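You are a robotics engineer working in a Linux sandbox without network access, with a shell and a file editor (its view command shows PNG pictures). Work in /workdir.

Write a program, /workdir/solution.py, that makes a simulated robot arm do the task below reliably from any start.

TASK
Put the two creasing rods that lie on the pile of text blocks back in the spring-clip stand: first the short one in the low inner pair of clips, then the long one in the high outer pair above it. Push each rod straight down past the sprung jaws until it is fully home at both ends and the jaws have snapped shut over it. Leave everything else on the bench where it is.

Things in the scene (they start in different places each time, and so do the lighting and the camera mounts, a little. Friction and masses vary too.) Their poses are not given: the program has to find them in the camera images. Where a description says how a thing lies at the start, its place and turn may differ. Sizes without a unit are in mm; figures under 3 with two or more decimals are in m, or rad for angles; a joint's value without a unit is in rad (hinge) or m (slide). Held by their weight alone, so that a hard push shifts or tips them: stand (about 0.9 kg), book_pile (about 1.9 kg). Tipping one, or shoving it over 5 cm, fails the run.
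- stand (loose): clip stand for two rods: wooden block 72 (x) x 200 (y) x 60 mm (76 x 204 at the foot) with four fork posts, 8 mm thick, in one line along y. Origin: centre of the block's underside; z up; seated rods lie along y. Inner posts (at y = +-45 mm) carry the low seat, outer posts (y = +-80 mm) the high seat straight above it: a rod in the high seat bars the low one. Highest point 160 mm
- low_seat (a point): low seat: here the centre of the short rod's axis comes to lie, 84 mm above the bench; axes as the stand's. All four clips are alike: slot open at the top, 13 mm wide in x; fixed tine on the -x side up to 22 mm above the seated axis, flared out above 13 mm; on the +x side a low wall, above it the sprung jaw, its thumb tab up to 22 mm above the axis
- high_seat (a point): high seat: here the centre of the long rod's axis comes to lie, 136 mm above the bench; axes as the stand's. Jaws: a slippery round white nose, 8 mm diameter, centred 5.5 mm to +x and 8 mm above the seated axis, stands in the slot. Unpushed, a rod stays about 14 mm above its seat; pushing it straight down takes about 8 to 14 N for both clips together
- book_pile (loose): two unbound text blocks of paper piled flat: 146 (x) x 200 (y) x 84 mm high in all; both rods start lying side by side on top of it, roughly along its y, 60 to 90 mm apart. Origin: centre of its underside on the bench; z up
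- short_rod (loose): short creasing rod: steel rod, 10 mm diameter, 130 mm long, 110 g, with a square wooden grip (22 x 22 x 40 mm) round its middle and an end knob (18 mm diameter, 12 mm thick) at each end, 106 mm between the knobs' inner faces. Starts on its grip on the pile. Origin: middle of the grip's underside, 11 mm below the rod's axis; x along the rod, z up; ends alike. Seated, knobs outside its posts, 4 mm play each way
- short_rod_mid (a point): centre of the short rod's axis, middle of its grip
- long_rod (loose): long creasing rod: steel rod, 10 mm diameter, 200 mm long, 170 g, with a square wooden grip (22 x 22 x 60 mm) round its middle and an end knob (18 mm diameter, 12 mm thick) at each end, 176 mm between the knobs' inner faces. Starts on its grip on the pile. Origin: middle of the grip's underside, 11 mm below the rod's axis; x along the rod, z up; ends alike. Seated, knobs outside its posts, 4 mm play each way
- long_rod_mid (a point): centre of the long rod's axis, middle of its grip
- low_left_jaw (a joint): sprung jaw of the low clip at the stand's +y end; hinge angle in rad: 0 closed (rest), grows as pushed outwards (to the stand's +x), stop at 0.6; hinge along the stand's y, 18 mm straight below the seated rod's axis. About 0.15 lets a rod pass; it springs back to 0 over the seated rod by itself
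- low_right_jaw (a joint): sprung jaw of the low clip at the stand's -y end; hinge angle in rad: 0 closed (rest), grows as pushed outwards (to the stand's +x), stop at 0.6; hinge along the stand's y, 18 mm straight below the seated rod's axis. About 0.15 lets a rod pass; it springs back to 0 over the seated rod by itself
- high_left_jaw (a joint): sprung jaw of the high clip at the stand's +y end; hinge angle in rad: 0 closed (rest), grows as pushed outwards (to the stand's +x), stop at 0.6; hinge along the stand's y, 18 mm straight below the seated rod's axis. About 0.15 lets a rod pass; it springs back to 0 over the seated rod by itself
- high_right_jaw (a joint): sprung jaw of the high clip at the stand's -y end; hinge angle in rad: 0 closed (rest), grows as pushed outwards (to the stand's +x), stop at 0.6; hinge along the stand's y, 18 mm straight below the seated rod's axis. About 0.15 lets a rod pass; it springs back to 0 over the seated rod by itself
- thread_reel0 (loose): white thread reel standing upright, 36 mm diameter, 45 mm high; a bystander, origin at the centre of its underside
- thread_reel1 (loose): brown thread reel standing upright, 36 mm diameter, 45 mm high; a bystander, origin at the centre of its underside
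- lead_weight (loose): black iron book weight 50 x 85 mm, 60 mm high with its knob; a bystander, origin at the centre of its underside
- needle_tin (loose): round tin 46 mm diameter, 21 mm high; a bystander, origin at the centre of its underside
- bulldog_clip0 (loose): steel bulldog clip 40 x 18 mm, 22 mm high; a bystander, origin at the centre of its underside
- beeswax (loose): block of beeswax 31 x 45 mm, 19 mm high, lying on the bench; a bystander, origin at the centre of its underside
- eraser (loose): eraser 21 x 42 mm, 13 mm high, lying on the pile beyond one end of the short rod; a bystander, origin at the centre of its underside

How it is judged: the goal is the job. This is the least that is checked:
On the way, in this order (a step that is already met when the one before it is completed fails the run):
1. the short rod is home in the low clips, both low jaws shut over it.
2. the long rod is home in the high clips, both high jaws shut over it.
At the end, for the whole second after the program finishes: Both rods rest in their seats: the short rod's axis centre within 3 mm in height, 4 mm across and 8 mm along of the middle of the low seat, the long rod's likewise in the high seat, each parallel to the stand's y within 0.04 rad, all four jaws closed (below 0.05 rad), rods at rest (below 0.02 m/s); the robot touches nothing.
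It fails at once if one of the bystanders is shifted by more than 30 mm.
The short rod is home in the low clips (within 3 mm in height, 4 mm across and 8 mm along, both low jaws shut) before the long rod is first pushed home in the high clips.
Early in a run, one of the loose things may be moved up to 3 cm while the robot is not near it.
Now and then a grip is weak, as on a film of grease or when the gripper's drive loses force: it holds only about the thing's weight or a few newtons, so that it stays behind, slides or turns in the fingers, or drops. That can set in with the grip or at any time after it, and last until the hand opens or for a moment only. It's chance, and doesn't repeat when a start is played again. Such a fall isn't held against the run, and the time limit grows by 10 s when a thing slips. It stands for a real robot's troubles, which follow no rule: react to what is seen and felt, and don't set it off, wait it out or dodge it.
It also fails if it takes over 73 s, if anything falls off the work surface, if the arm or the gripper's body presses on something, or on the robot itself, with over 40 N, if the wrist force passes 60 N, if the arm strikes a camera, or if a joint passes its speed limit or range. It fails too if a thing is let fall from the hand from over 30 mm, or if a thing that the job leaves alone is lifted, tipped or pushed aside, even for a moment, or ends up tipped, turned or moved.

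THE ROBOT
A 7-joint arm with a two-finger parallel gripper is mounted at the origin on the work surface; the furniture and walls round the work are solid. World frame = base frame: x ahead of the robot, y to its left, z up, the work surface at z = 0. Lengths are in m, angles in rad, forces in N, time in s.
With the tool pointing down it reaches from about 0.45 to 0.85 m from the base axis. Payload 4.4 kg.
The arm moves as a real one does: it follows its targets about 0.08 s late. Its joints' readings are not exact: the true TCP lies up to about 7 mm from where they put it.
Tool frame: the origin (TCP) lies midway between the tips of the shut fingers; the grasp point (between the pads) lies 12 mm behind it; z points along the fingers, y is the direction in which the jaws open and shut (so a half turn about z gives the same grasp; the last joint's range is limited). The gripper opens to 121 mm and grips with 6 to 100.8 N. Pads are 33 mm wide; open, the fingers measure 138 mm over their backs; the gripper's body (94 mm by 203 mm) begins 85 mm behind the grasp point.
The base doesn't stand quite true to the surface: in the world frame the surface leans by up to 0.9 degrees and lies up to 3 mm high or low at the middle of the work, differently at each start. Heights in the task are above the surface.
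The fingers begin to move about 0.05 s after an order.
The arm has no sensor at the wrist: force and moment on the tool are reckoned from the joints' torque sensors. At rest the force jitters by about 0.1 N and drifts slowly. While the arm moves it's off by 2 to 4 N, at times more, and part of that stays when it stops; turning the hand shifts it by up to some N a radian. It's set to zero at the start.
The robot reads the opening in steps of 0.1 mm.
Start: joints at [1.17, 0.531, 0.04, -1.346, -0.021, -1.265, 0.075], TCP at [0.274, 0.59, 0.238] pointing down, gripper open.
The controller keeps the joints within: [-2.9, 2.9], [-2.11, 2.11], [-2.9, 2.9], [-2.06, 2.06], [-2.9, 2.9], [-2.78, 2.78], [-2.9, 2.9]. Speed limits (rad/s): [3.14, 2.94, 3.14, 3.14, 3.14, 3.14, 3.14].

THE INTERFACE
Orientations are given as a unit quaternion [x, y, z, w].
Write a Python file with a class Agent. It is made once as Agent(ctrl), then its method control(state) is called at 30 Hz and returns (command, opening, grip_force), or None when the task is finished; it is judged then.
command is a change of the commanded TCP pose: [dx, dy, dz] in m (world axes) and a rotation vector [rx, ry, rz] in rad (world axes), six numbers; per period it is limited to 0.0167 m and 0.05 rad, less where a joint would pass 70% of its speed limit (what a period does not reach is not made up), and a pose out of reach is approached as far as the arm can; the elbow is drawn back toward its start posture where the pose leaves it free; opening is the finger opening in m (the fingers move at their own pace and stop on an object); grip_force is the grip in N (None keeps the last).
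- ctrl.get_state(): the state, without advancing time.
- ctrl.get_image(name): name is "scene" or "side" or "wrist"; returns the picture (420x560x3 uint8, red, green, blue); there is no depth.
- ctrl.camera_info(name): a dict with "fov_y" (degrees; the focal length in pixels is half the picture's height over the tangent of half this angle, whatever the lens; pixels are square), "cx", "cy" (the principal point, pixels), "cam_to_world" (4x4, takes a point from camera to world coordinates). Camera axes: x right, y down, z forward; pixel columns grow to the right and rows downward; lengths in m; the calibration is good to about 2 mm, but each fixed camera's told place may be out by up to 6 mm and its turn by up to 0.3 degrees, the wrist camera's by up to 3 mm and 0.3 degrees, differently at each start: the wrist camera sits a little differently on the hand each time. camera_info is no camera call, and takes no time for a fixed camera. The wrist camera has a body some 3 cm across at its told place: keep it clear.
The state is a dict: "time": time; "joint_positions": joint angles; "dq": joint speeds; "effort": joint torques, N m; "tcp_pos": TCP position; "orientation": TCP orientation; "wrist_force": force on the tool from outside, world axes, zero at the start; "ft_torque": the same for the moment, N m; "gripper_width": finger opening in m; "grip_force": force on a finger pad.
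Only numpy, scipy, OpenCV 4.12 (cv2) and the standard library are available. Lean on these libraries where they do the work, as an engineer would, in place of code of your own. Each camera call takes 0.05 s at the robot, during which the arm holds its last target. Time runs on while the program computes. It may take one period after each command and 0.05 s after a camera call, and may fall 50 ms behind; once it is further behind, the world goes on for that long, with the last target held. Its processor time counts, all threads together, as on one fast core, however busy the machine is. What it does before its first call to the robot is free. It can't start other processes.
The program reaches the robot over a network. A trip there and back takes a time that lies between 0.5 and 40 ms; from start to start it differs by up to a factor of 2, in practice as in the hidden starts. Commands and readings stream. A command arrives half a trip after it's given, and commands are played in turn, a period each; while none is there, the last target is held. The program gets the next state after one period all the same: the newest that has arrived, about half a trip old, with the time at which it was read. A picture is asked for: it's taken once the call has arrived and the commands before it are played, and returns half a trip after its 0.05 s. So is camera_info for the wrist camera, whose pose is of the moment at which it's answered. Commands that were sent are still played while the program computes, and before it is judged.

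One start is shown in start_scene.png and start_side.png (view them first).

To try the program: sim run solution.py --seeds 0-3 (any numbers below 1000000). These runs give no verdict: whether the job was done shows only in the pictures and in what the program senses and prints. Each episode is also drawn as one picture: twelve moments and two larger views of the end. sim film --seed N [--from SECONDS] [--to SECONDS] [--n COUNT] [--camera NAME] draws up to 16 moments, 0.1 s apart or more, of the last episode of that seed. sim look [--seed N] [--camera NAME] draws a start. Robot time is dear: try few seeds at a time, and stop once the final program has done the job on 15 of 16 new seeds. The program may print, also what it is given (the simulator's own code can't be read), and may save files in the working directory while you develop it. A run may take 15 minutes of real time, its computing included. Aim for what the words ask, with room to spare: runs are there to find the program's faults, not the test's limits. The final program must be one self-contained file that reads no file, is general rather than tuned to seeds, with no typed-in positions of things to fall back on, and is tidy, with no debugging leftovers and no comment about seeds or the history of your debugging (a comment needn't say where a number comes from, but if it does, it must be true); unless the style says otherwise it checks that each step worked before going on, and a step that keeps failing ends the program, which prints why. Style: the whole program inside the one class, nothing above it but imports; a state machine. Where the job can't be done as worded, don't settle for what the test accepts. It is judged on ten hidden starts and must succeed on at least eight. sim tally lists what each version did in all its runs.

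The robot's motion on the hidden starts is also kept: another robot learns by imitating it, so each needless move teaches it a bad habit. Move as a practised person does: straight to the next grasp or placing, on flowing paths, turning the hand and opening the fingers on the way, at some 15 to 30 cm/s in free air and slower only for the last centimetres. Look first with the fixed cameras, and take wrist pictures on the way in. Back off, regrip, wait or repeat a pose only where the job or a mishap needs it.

```bash
cd /workdir; ls -la; sim --help; python3 -c "import sys;print(sys.version)"; nproc
```

View /workdir/start_scene.png

View /workdir/start_side.png

```text
total 776
drwxr-xr-x  3 agent agent   4096 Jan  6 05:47 .
drwxr-xr-x 23 root  root    4096 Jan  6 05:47 ..
drwxr-xr-x  2 agent agent   4096 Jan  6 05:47 pics
-rw-r--r--  1 agent agent 372106 Jan  1  1970 start_scene.png
-rw-r--r--  1 agent agent 409220 Jan  1  1970 start_side.png
usage: sim [-h] {run,look,film,tally} ...

positional arguments:
  {run,look,film,tally}

options:
  -h, --help            show this help message and exit
3.13.15 (main, Aug  5 2026, 12:25:43) [GCC 15.3.0]
4
```

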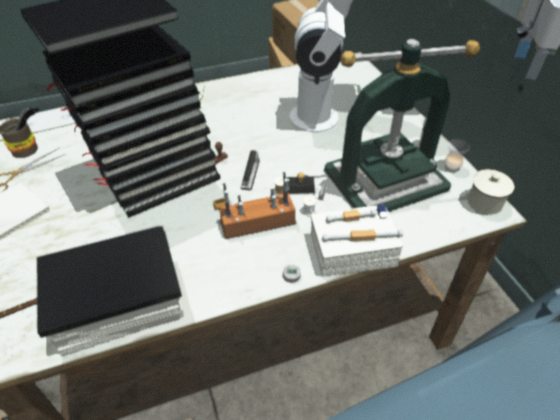

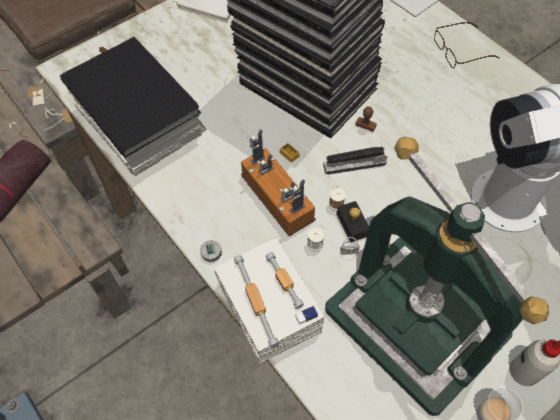

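```bash
cd /workdir; for c in run look film tally; do sim $c --help; done; ls pics; for s in 1 2 3; do sim look --seed $s; done; python3 -c "import cv2,scipy,numpy;print(cv2.__version__,scipy.__version__,numpy.__version__)"
```

```text
usage: sim run [-h] [--seeds SEEDS] [--film] program

positional arguments:
  program

options:
  -h, --help     show this help message and exit
  --seeds SEEDS
  --film
usage: sim look [-h] [--seed SEED] [--camera CAMERA]

options:
  -h, --help       show this help message and exit
  --seed SEED
  --camera CAMERA
usage: sim film [-h] [--seed SEED] [--from START] [--to STOP] [--n N]
                [--camera CAMERA]

options:
  -h, --help       show this help message and exit
  --seed SEED
  --from START
  --to STOP
  --n N
  --camera CAMERA
usage: sim tally [-h] [program]

positional arguments:
  program

options:
  -h, --help  show this help message and exit
picture: /workdir/pics/look_1.png
picture: /workdir/pics/look_2.png
picture: /workdir/pics/look_3.png
4.12.0 1.16.1 2.3.5
```

View /workdir/pics/look_1.png

View /workdir/pics/look_2.png

View /workdir/pics/look_3.png

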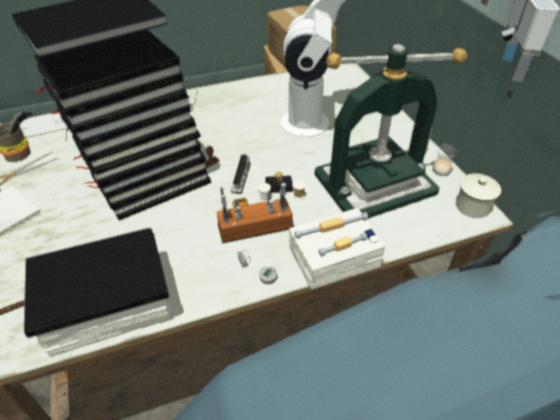

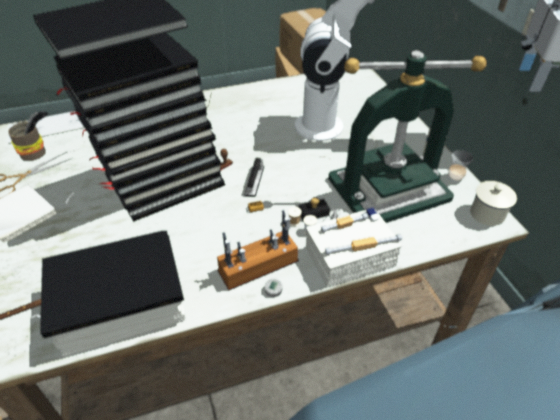

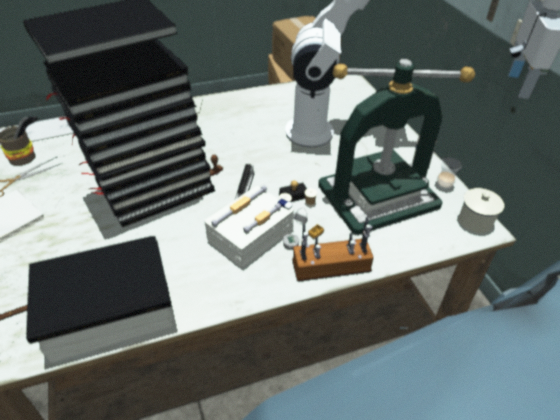

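```bash
cd /workdir; mkdir -p d; cat > probe.py <<'E'
import numpy as np, cv2, pickle, os, time
class Agent:
    def __init__(s,c):
        s.c=c
    def control(s,st):
        c=s.c
        o={'st':st}
        for n in ['scene','side','wrist']:
            o[n]=(c.get_image(n),c.camera_info(n))
        np.set_printoptions(precision=4,suppress=True)
        print(st)
        for n in ['scene','side','wrist']: print(n,o[n][1])
        print(os.getcwd(), c.get_state()['time'])
        pickle.dump(o,open('d/p_%d.pkl'%(time.time()*1000),'wb'))
        return None
E
sim run probe.py --seeds 0-1; ls d pics
```

```text
seed 0: ran (1.56 s)
  peaks (forces smoothed over 0.04 s; joint_speed as a share of its limit): {'wrist_N': 0.02, 'joint_speed': 0.0}
  printed:
    {'time': 0.0, 'joint_positions': array([ 1.1703,  0.5319,  0.0404, -1.3465, -0.0213, -1.265 ,  0.0754]), 'dq': array([-0.0013, -0.0005, -0.0012, -0.0001,  0.0006,  0.0025,  0.0002]), 'effort': array([ -0.1249, -46.6912,  -2.2828,  16.5792,  -1.0581,  -0.0824,
             0.0045]), 'tcp_pos': array([0.2736, 0.5892, 0.2378]), 'orientation': array([ 0.8429,  0.538 , -0.0006,  0.0003]), 'wrist_force': array([0., 0., 0.]), 'ft_torque': array([-0.003 , -0.0019, -0.0045]), 'grip_force': 0.0, 'gripper_width': 0.12115999999999999}
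    scene {'fov_y': 47.07985856151123, 'cx': 282.4721455464819, 'cy': 206.9676360696957, 'cam_to_world': array([[ 0.3437,  0.6378, -0.6893,  1.3181],
           [ 0.939 , -0.24  ,  0.2462, -0.5961],
           [-0.0084, -0.7319, -0.6814,  0.9853],
           [ 0.    ,  0.    ,  0.    ,  1.    ]])}
    side {'fov_y': 37.72459820400371, 'cx': 283.6370397532482, 'cy': 209.52489902643674, 'cam_to_world': array([[-0.797 ,  0.5121, -0.3203,  0.8655],
           [ 0.604 ,  0.6764, -0.4216,  0.2716],
           [ 0.0008, -0.5294, -0.8483,  1.2268],
           [ 0.    ,  0.    ,  0.    ,  1.    ]])}
    wrist {'fov_y': 67.43860798760109, 'cx': 278.02299910827077, 'cy': 214.6191703789102, 'cam_to_world': array([[ 0.9071, -0.4087, -0.1004,  0.3011],
           [-0.4209, -0.8811, -0.2155,  0.6619],
           [-0.0004,  0.2377, -0.9713,  0.449 ],
           [ 0.    ,  0.    ,  0.    ,  1.    ]])}
    /workdir 0.25
seed 1: ran (1.53 s)
  peaks (forces smoothed over 0.04 s; joint_speed as a share of its limit): {'wrist_N': 0.04, 'joint_speed': 0.0}
  printed:
    {'time': 0.0, 'joint_positions': array([ 1.1703,  0.5312,  0.0404, -1.3458, -0.0213, -1.265 ,  0.0754]), 'dq': array([-0.0012, -0.0001,  0.0012,  0.0008,  0.001 ,  0.0029, -0.0002]), 'effort': array([ -0.5771, -49.6322,  -2.3768,  18.1733,  -1.0918,  -0.02  ,
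             0.0042]), 'tcp_pos': array([0.2737, 0.5896, 0.2384]), 'orientation': array([ 0.8429,  0.538 , -0.0001, -0.0001]), 'wrist_force': array([0., 0., 0.]), 'ft_torque': array([ 0.0044, -0.0101,  0.003 ]), 'grip_force': 0.0, 'gripper_width': 0.12115999999999999}
    scene {'fov_y': 47.07985856151123, 'cx': 282.4721455464819, 'cy': 206.9676360696957, 'cam_to_world': array([[ 0.3411,  0.6495, -0.6795,  1.3462],
           [ 0.94  , -0.2379,  0.2445, -0.5686],
           [-0.0029, -0.7221, -0.6917,  0.9773],
           [ 0.    ,  0.    ,  0.    ,  1.    ]])}
    side {'fov_y': 37.72459820400371, 'cx': 283.6370397532482, 'cy': 209.52489902643674, 'cam_to_world': array([[-0.791 ,  0.5126, -0.334 ,  0.8982],
           [ 0.6118,  0.6669, -0.4255,  0.2878],
           [ 0.0047, -0.5409, -0.8411,  1.2369],
           [ 0.    ,  0.    ,  0.    ,  1.    ]])}
    wrist {'fov_y': 67.43860798760109, 'cx': 278.02299910827077, 'cy': 214.6191703789102, 'cam_to_world': array([[ 0.9071, -0.4089, -0.0999,  0.3012],
           [-0.4209, -0.8814, -0.2143,  0.662 ],
           [-0.0005,  0.2364, -0.9717,  0.4498],
           [ 0.    ,  0.    ,  0.    ,  1.    ]])}
    /workdir 0.225
2 run
d:
p_1799214468491.pkl
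p_1799214468966.pkl

pics:
look_1.png
look_2.png
look_3.png
```

```bash
cd /workdir; cat > v.py <<'E'
import pickle,glob,cv2,numpy as np
fs=sorted(glob.glob('d/p_*.pkl'))
o=pickle.load(open(fs[0],'rb'))
for n in ['scene','side','wrist']:
    cv2.imwrite(f'd/{n}.png',cv2.resize(o[n][0][...,::-1],None,fx=2.5,fy=2.5,interpolation=cv2.INTER_CUBIC))
cv2.imwrite('d/crop.png',cv2.resize(o['side'][0][110:370,180:400,::-1],None,fx=5,fy=5,interpolation=cv2.INTER_CUBIC))
E
python3 v.py
```

View /workdir/d/crop.png

View /workdir/d/wrist.png

View /workdir/d/scene.png

View /workdir/d/side.png

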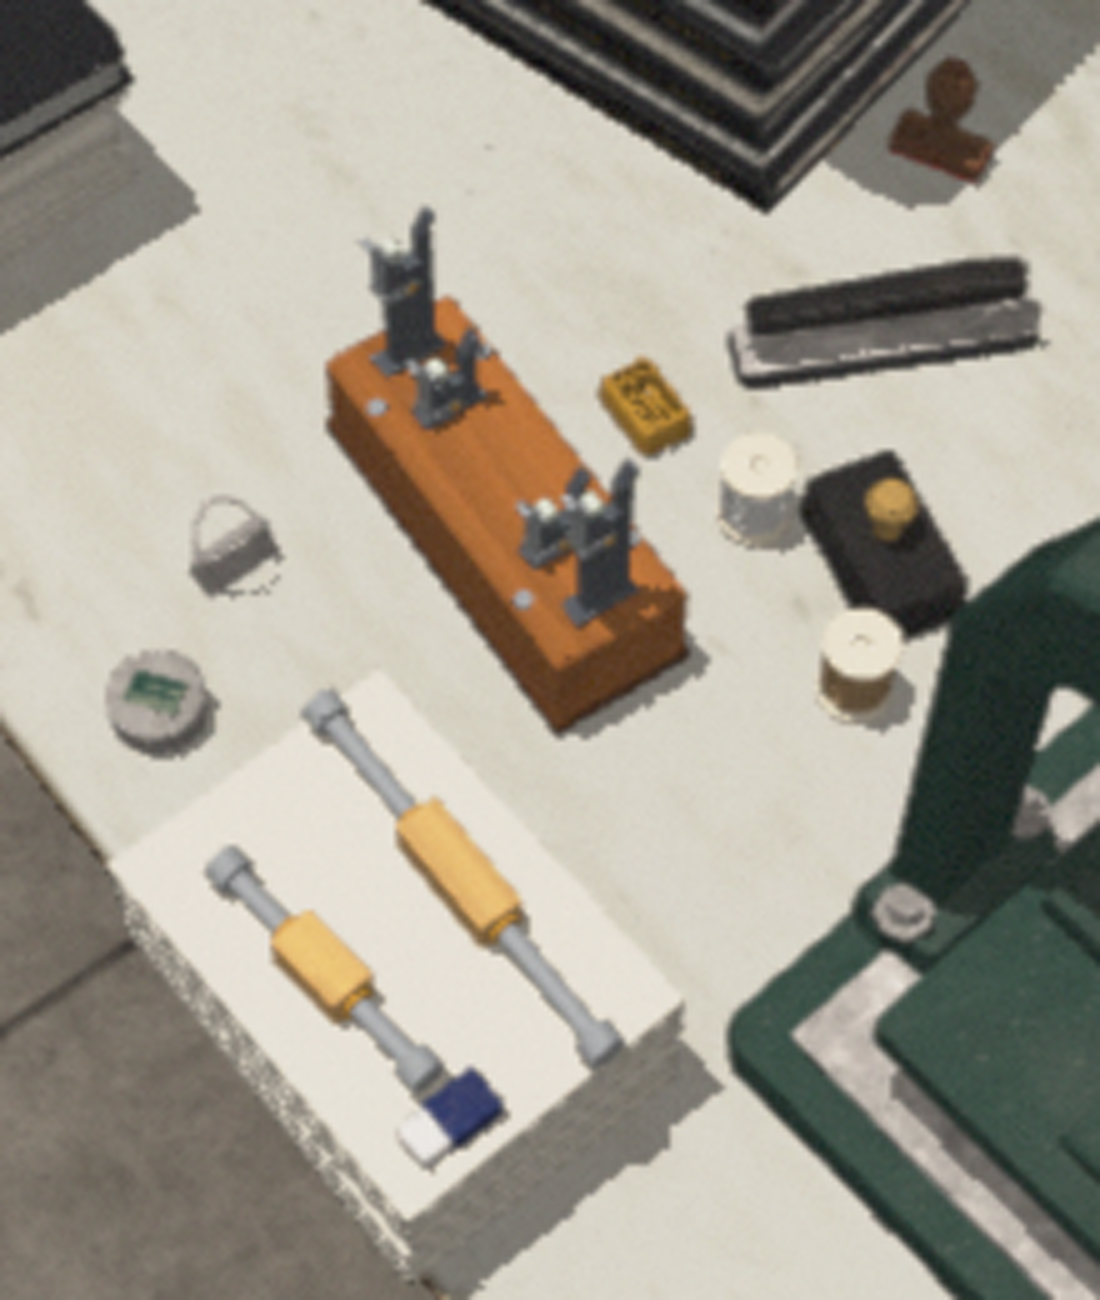

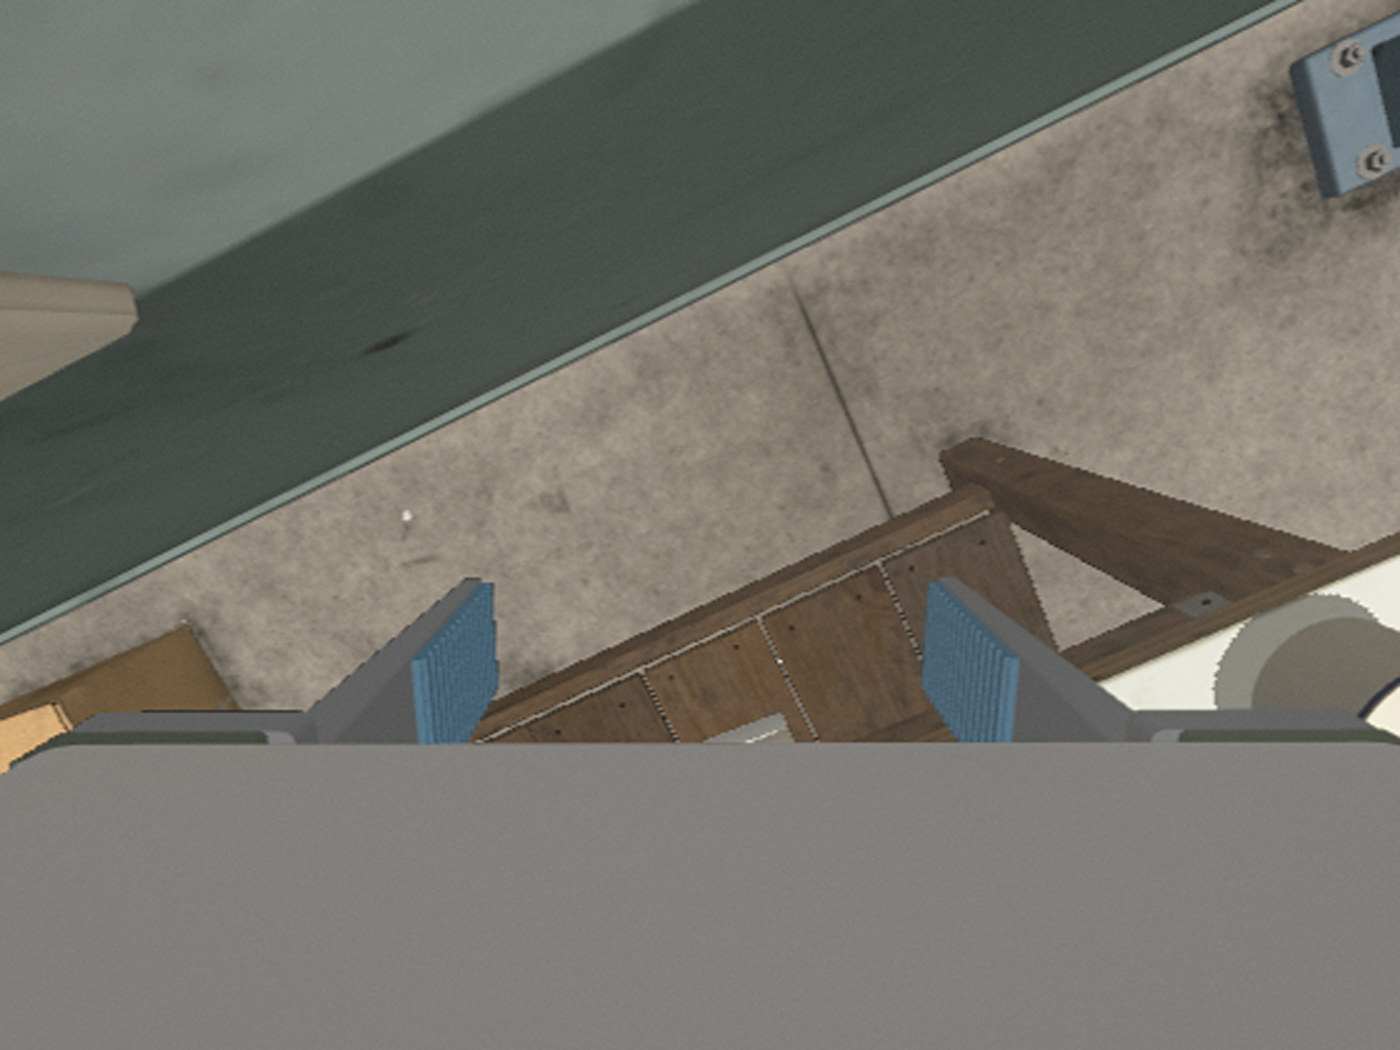

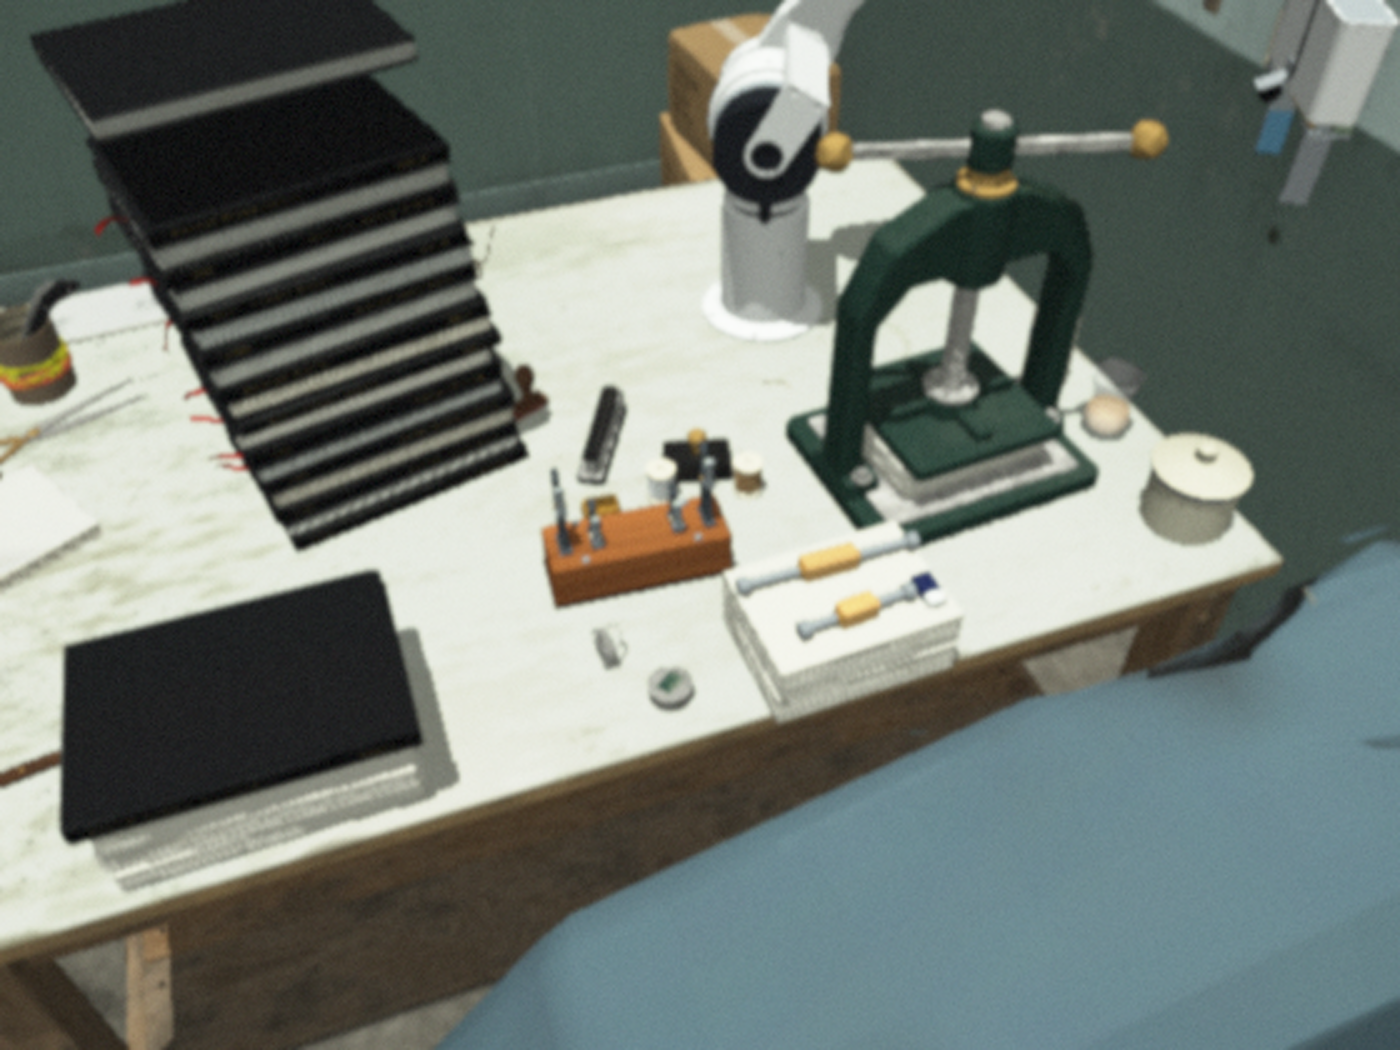

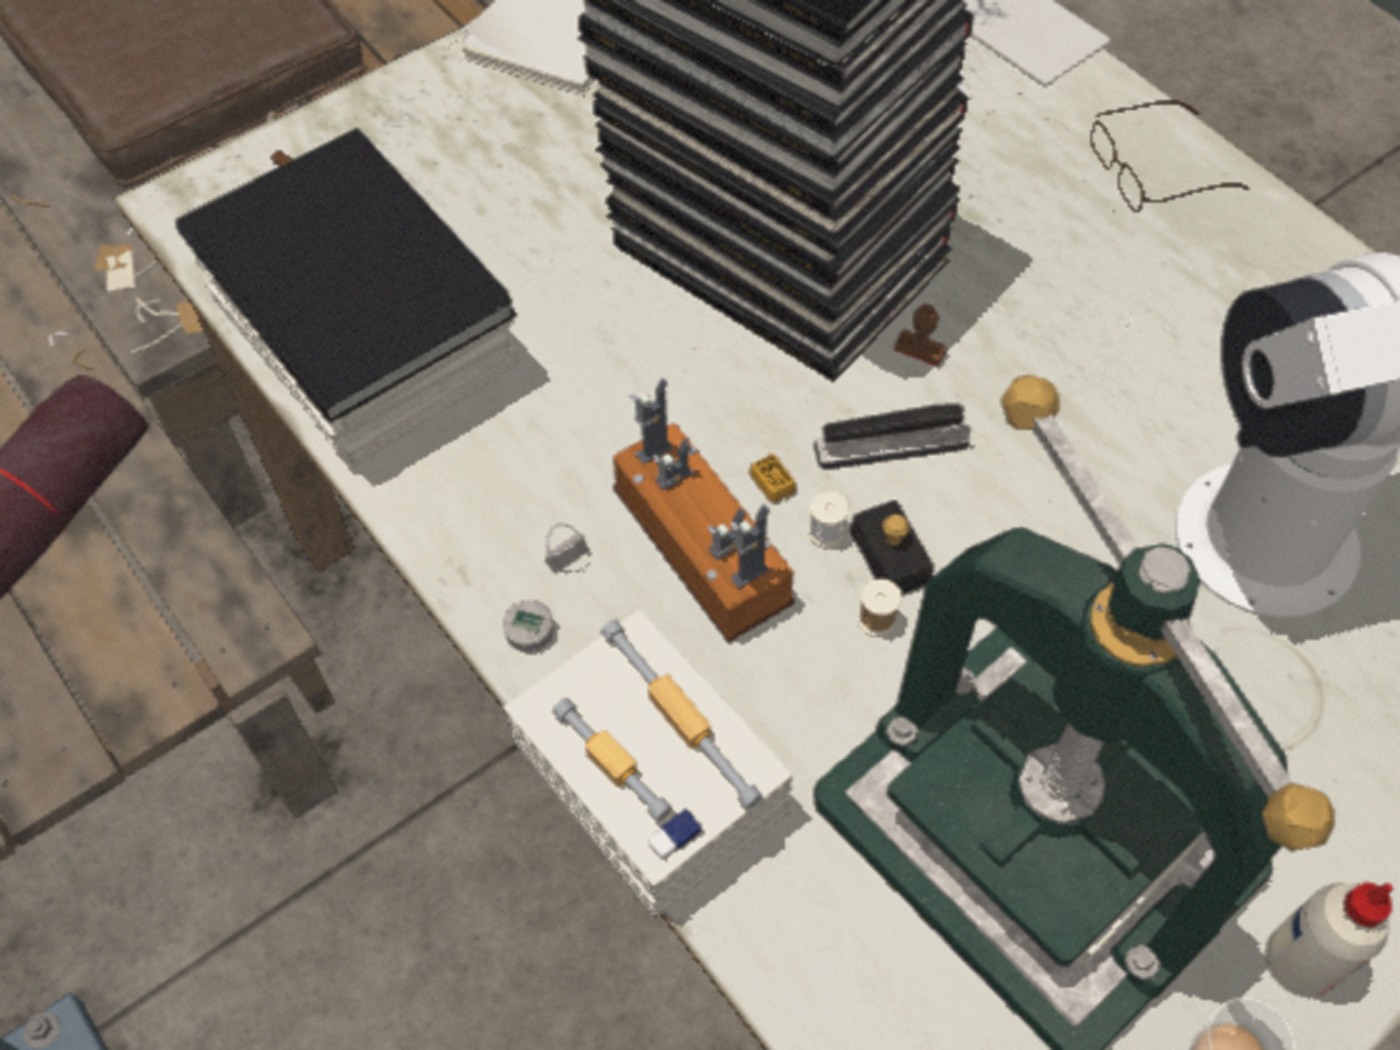

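```bash
cd /workdir; cat > g.py <<'E'
import pickle,glob,cv2,numpy as np
np.set_printoptions(precision=4,suppress=True,linewidth=160)
def ray(ci,uv):
    f=210/np.tan(np.radians(ci['fov_y'])/2);T=ci['cam_to_world']
    d=T[:3,:3]@np.array([(uv[0]-ci['cx'])/f,(uv[1]-ci['cy'])/f,1]);return T[:3,3],d/np.linalg.norm(d)
def tri(rs):
    A=sum(np.eye(3)-np.outer(d,d) for o,d in rs);b=sum((np.eye(3)-np.outer(d,d))@o for o,d in rs)
    p=np.linalg.solve(A,b);return p,[np.linalg.norm(np.cross(p-o,d)) for o,d in rs]
def onz(ci,uv,z):
    o,d=ray(ci,uv);return o+d*(z-o[2])/d[2]
E
cat > t.py <<'E'
from g import *
o=pickle.load(open(sorted(glob.glob('d/p_*.pkl'))[0],'rb'))
print(o['scene'][1]['cam_to_world'])
u=lambda p:(np.array(p)+.5)/2.5-.5
for n,a,b in [('top',(995,118),(1163,570)),('ballL',(835,152),(1030,402)),('ballR',(1149,138),(1299,817)),('bolt',(862,477),(902,730)),('shortgrip',(857,608),(610,757)),('long',(829,561),(679,708)),('tin',(671,683),(528,622)),('stackcorner',(527,455),(833,378)),('book',(378,573),(512,305)),('shoulder',(880,235),(945,570))]:
    print(n,tri([ray(o['scene'][1],u(a)),ray(o['side'][1],u(b))]))
for p in [(818,795),(1060,1049),(1270,870),(615,240),(833,378),(950,258),(120,203),(760,1040),(733,637),(615,485),(793,600)]: print(p,onz(o['side'][1],u(p),0))
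from scipy.spatial.transform import Rotation as R
st=o['st'];Rt=R.from_quat(st['orientation']).as_matrix();T=o['wrist'][1]['cam_to_world']
print(Rt);print(Rt.T@T[:3,:3],Rt.T@(T[:3,3]-st['tcp_pos']))
E
python3 t.py
```

```bash
cd /workdir; for s in 4 5 6 7 8 9 10 11 12 13 14 15; do sim look --seed $s --camera side; done >/dev/null; ls pics; python3 -c "
import cv2,glob,numpy as np
fs=[f for s in range(4,16) for f in glob.glob(f'pics/look_{s}[._]*')]
im=[cv2.imread(f) for f in fs];print(im[0].shape)
cv2.imwrite('d/m.png',np.vstack([np.hstack([i[40:420,100:560] for i in im[k:k+4]]) for k in (0,4,8)]))"
```

View /workdir/d/m.png

```text
[[ 0.3411  0.6495 -0.6795  1.3462]
 [ 0.94   -0.2379  0.2445 -0.5686]
 [-0.0029 -0.7221 -0.6917  0.9773]
 [ 0.      0.      0.      1.    ]]
top (array([0.3857, 0.0786, 0.4428]), [np.float64(0.00014328736814651493), np.float64(0.00014328736814654775)])
ballL (array([ 0.3434, -0.0729,  0.4151]), [np.float64(0.001699455204028077), np.float64(0.001699455204028162)])
ballR (array([0.4292, 0.2326, 0.4165]), [np.float64(0.0009486237209367888), np.float64(0.0009486237209367955)])
bolt (array([ 0.426 , -0.0488,  0.0472]), [np.float64(0.003018580187397537), np.float64(0.0030185801873973545)])
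shortgrip (array([ 0.6461, -0.162 ,  0.0932]), [np.float64(0.002333848896752845), np.float64(0.0023338488967529)])
long (array([ 0.5768, -0.1619,  0.0936]), [np.float64(0.0033894277050080302), np.float64(0.0033894277050081937)])
tin (array([ 0.6106, -0.3458,  0.014 ]), [np.float64(0.0031741020072068825), np.float64(0.0031741020072067346)])
stackcorner (array([ 0.2045, -0.3964,  0.005 ]), [np.float64(0.003174165888464875), np.float64(0.003174165888464712)])
book (array([ 0.448 , -0.5974,  0.1051]), [np.float64(0.002325726334668378), np.float64(0.002325726334668369)])
shoulder (array([ 0.4296, -0.0457,  0.3514]), [np.float64(0.014805178045197208), np.float64(0.014805178045197218)])
(818, 795) [ 0.5024 -0.0624  0.    ]
(1060, 1049) [0.4886 0.2173 0.    ]
(1270, 870) [0.2455 0.2202 0.    ]
(615, 240) [ 0.2639 -0.6912  0.    ]
(833, 378) [ 0.1987 -0.4018  0.    ]
(950, 258) [-0.0073 -0.4503  0.    ]
(120, 203) [ 0.6649 -1.0679  0.    ]
(760, 1040) [0.6709 0.0679 0.    ]
(733, 637) [ 0.465  -0.2283  0.    ]
(615, 485) [ 0.4522 -0.4302  0.    ]
(793, 600) [ 0.3967 -0.2249  0.    ]
[[ 0.4211  0.907  -0.0002]
 [ 0.907  -0.4211  0.    ]
 [-0.0001 -0.0002 -1.    ]]
[[ 0.0002 -0.9717 -0.2364]
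 [ 1.      0.0003 -0.0003]
 [ 0.0003 -0.2364  0.9717]] [ 0.0773 -0.0056 -0.2114]
```

```text
look_1.png
look_10.png
look_11.png
look_12.png
look_13.png
look_14.png
look_15.png
look_2.png
look_3.png
look_4.png
look_5.png
look_6.png
look_7.png
look_8.png
look_9.png
(420, 560, 3)
```

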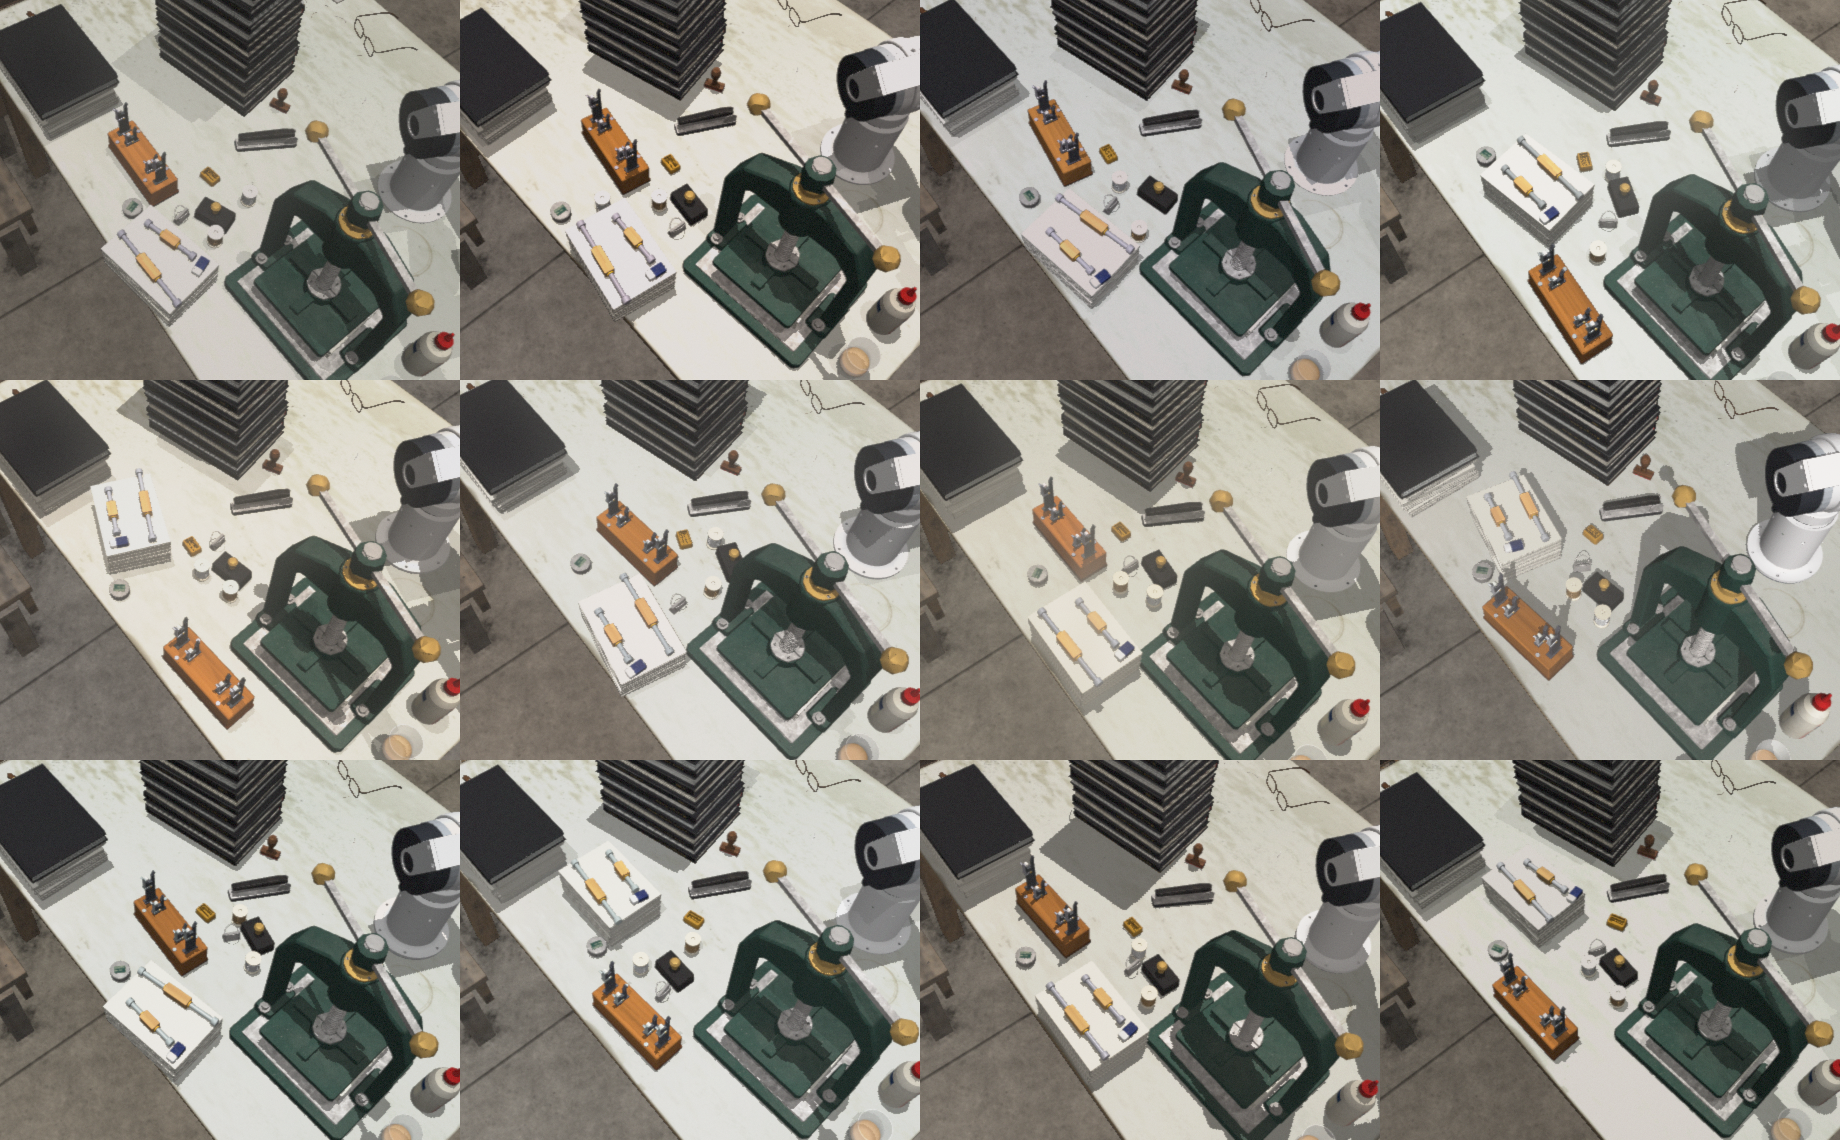

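```bash
cd /workdir; cat > t.py <<'E'
from g import *
o=pickle.load(open(sorted(glob.glob('d/p_*.pkl'))[0],'rb'))
u=lambda p:(np.array(p)+.5)/2.5-.5
for p in [(564,710),(659,808),(612,631),(749,795)]: print(onz(o['side'][1],u(p),.095))
for p in [(614,452),(727,612),(793,572),(677,425)]: print(onz(o['side'][1],u(p),.06))
E
python3 t.py
cat > ex1.py <<'E'
import numpy as np, cv2, pickle, time
from scipy.spatial.transform import Rotation as R
class Agent:
    def __init__(s,c):
        s.c=c;s.g=s.run();s.log=[];s.pics=[];s.op=.05;s.p=None
    def control(s,st):
        s.st=st
        if s.p is None:
            s.p=np.array(st['tcp_pos']);M=R.from_quat(st['orientation']).as_matrix();s.yaw=np.arctan2(M[1,0],M[0,0])
        try: d=next(s.g)
        except StopIteration:
            pickle.dump((s.log,s.pics),open('d/ex1.pkl','wb'));return None
        s.p=s.p+d[:3];s.yaw+=d[3]
        s.log.append((st,s.p.copy(),s.yaw))
        return [*d[:3],0,0,d[3]],s.op,40
    def pic(s,tag,names=('wrist',)):
        for n in names:
            t0=s.c.get_state()['time'];im=s.c.get_image(n);s1=s.c.get_state();ci=s.c.camera_info(n);s2=s.c.get_state()
            s.pics.append((tag,n,im,ci,t0,s1,s2))
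    def go(s,p,yaw,T,cyl=False,picat=()):
        a=np.r_[s.p,s.yaw];b=np.r_[p,yaw];n=int(T*30)
        def tc(v): return np.r_[np.hypot(v[0],v[1]),np.arctan2(v[1],v[0]),v[2:]]
        for i in range(1,n+1):
            u=i/n;w=u*u*(3-2*u)
            if cyl:
                c=tc(a)+(tc(b)-tc(a))*w;c[0]+=.04*np.sin(np.pi*w);q=np.r_[c[0]*np.cos(c[1]),c[0]*np.sin(c[1]),c[2:]]
            else:q=a+(b-a)*w
            if i in picat:s.pic('mov')
            yield q-np.r_[s.p,s.yaw]
    def wait(s,n):
        for i in range(n): yield np.zeros(4)
    def run(s):
        s.pic('start',('side','scene','wrist'))
        y=-np.pi/2
        yield from s.go([.646,-.162,.25],y,4.5,True)
        yield from s.wait(10);s.pic('rod25')
        for z in (.19,.14):
            yield from s.go([.646,-.162,z],y,.6);yield from s.wait(8);s.pic('rod%g'%z)
        yield from s.go([.646,-.162,.26],y,.8)
        yield from s.go([.425,-.325,.26],y,1.6,picat=(24,36))
        yield from s.wait(10);s.pic('st26',('wrist','side','scene'))
        for z in (.21,.18):
            yield from s.go([.425,-.325,z],y,.6);yield from s.wait(8);s.pic('st%g'%z)
        yield from s.go([.425,-.26,.19],y,.6);yield from s.wait(8);s.pic('stb')
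        yield from s.go([.47,-.30,.19],y-.9,1.);yield from s.wait(8);s.pic('stc')
        s.op=0
        yield from s.wait(20);s.pic('closed')
E
sim run ex1.py --seeds 1
```

```text
[ 0.65   -0.2197  0.095 ]
[ 0.6394 -0.1037  0.095 ]
[ 0.5758 -0.2555  0.095 ]
[ 0.5762 -0.0689  0.095 ]
[ 0.4526 -0.4263  0.06  ]
[ 0.4747 -0.226   0.06  ]
[ 0.4028 -0.2224  0.06  ]
[ 0.3868 -0.4154  0.06  ]
seed 1: ran (16.51 s)
  peaks (forces smoothed over 0.04 s; joint_speed as a share of its limit): {'wrist_N': 3.88, 'joint_speed': 0.38}
seed 1 drawn, picture: /workdir/pics/film_3_1.png
1 run
```

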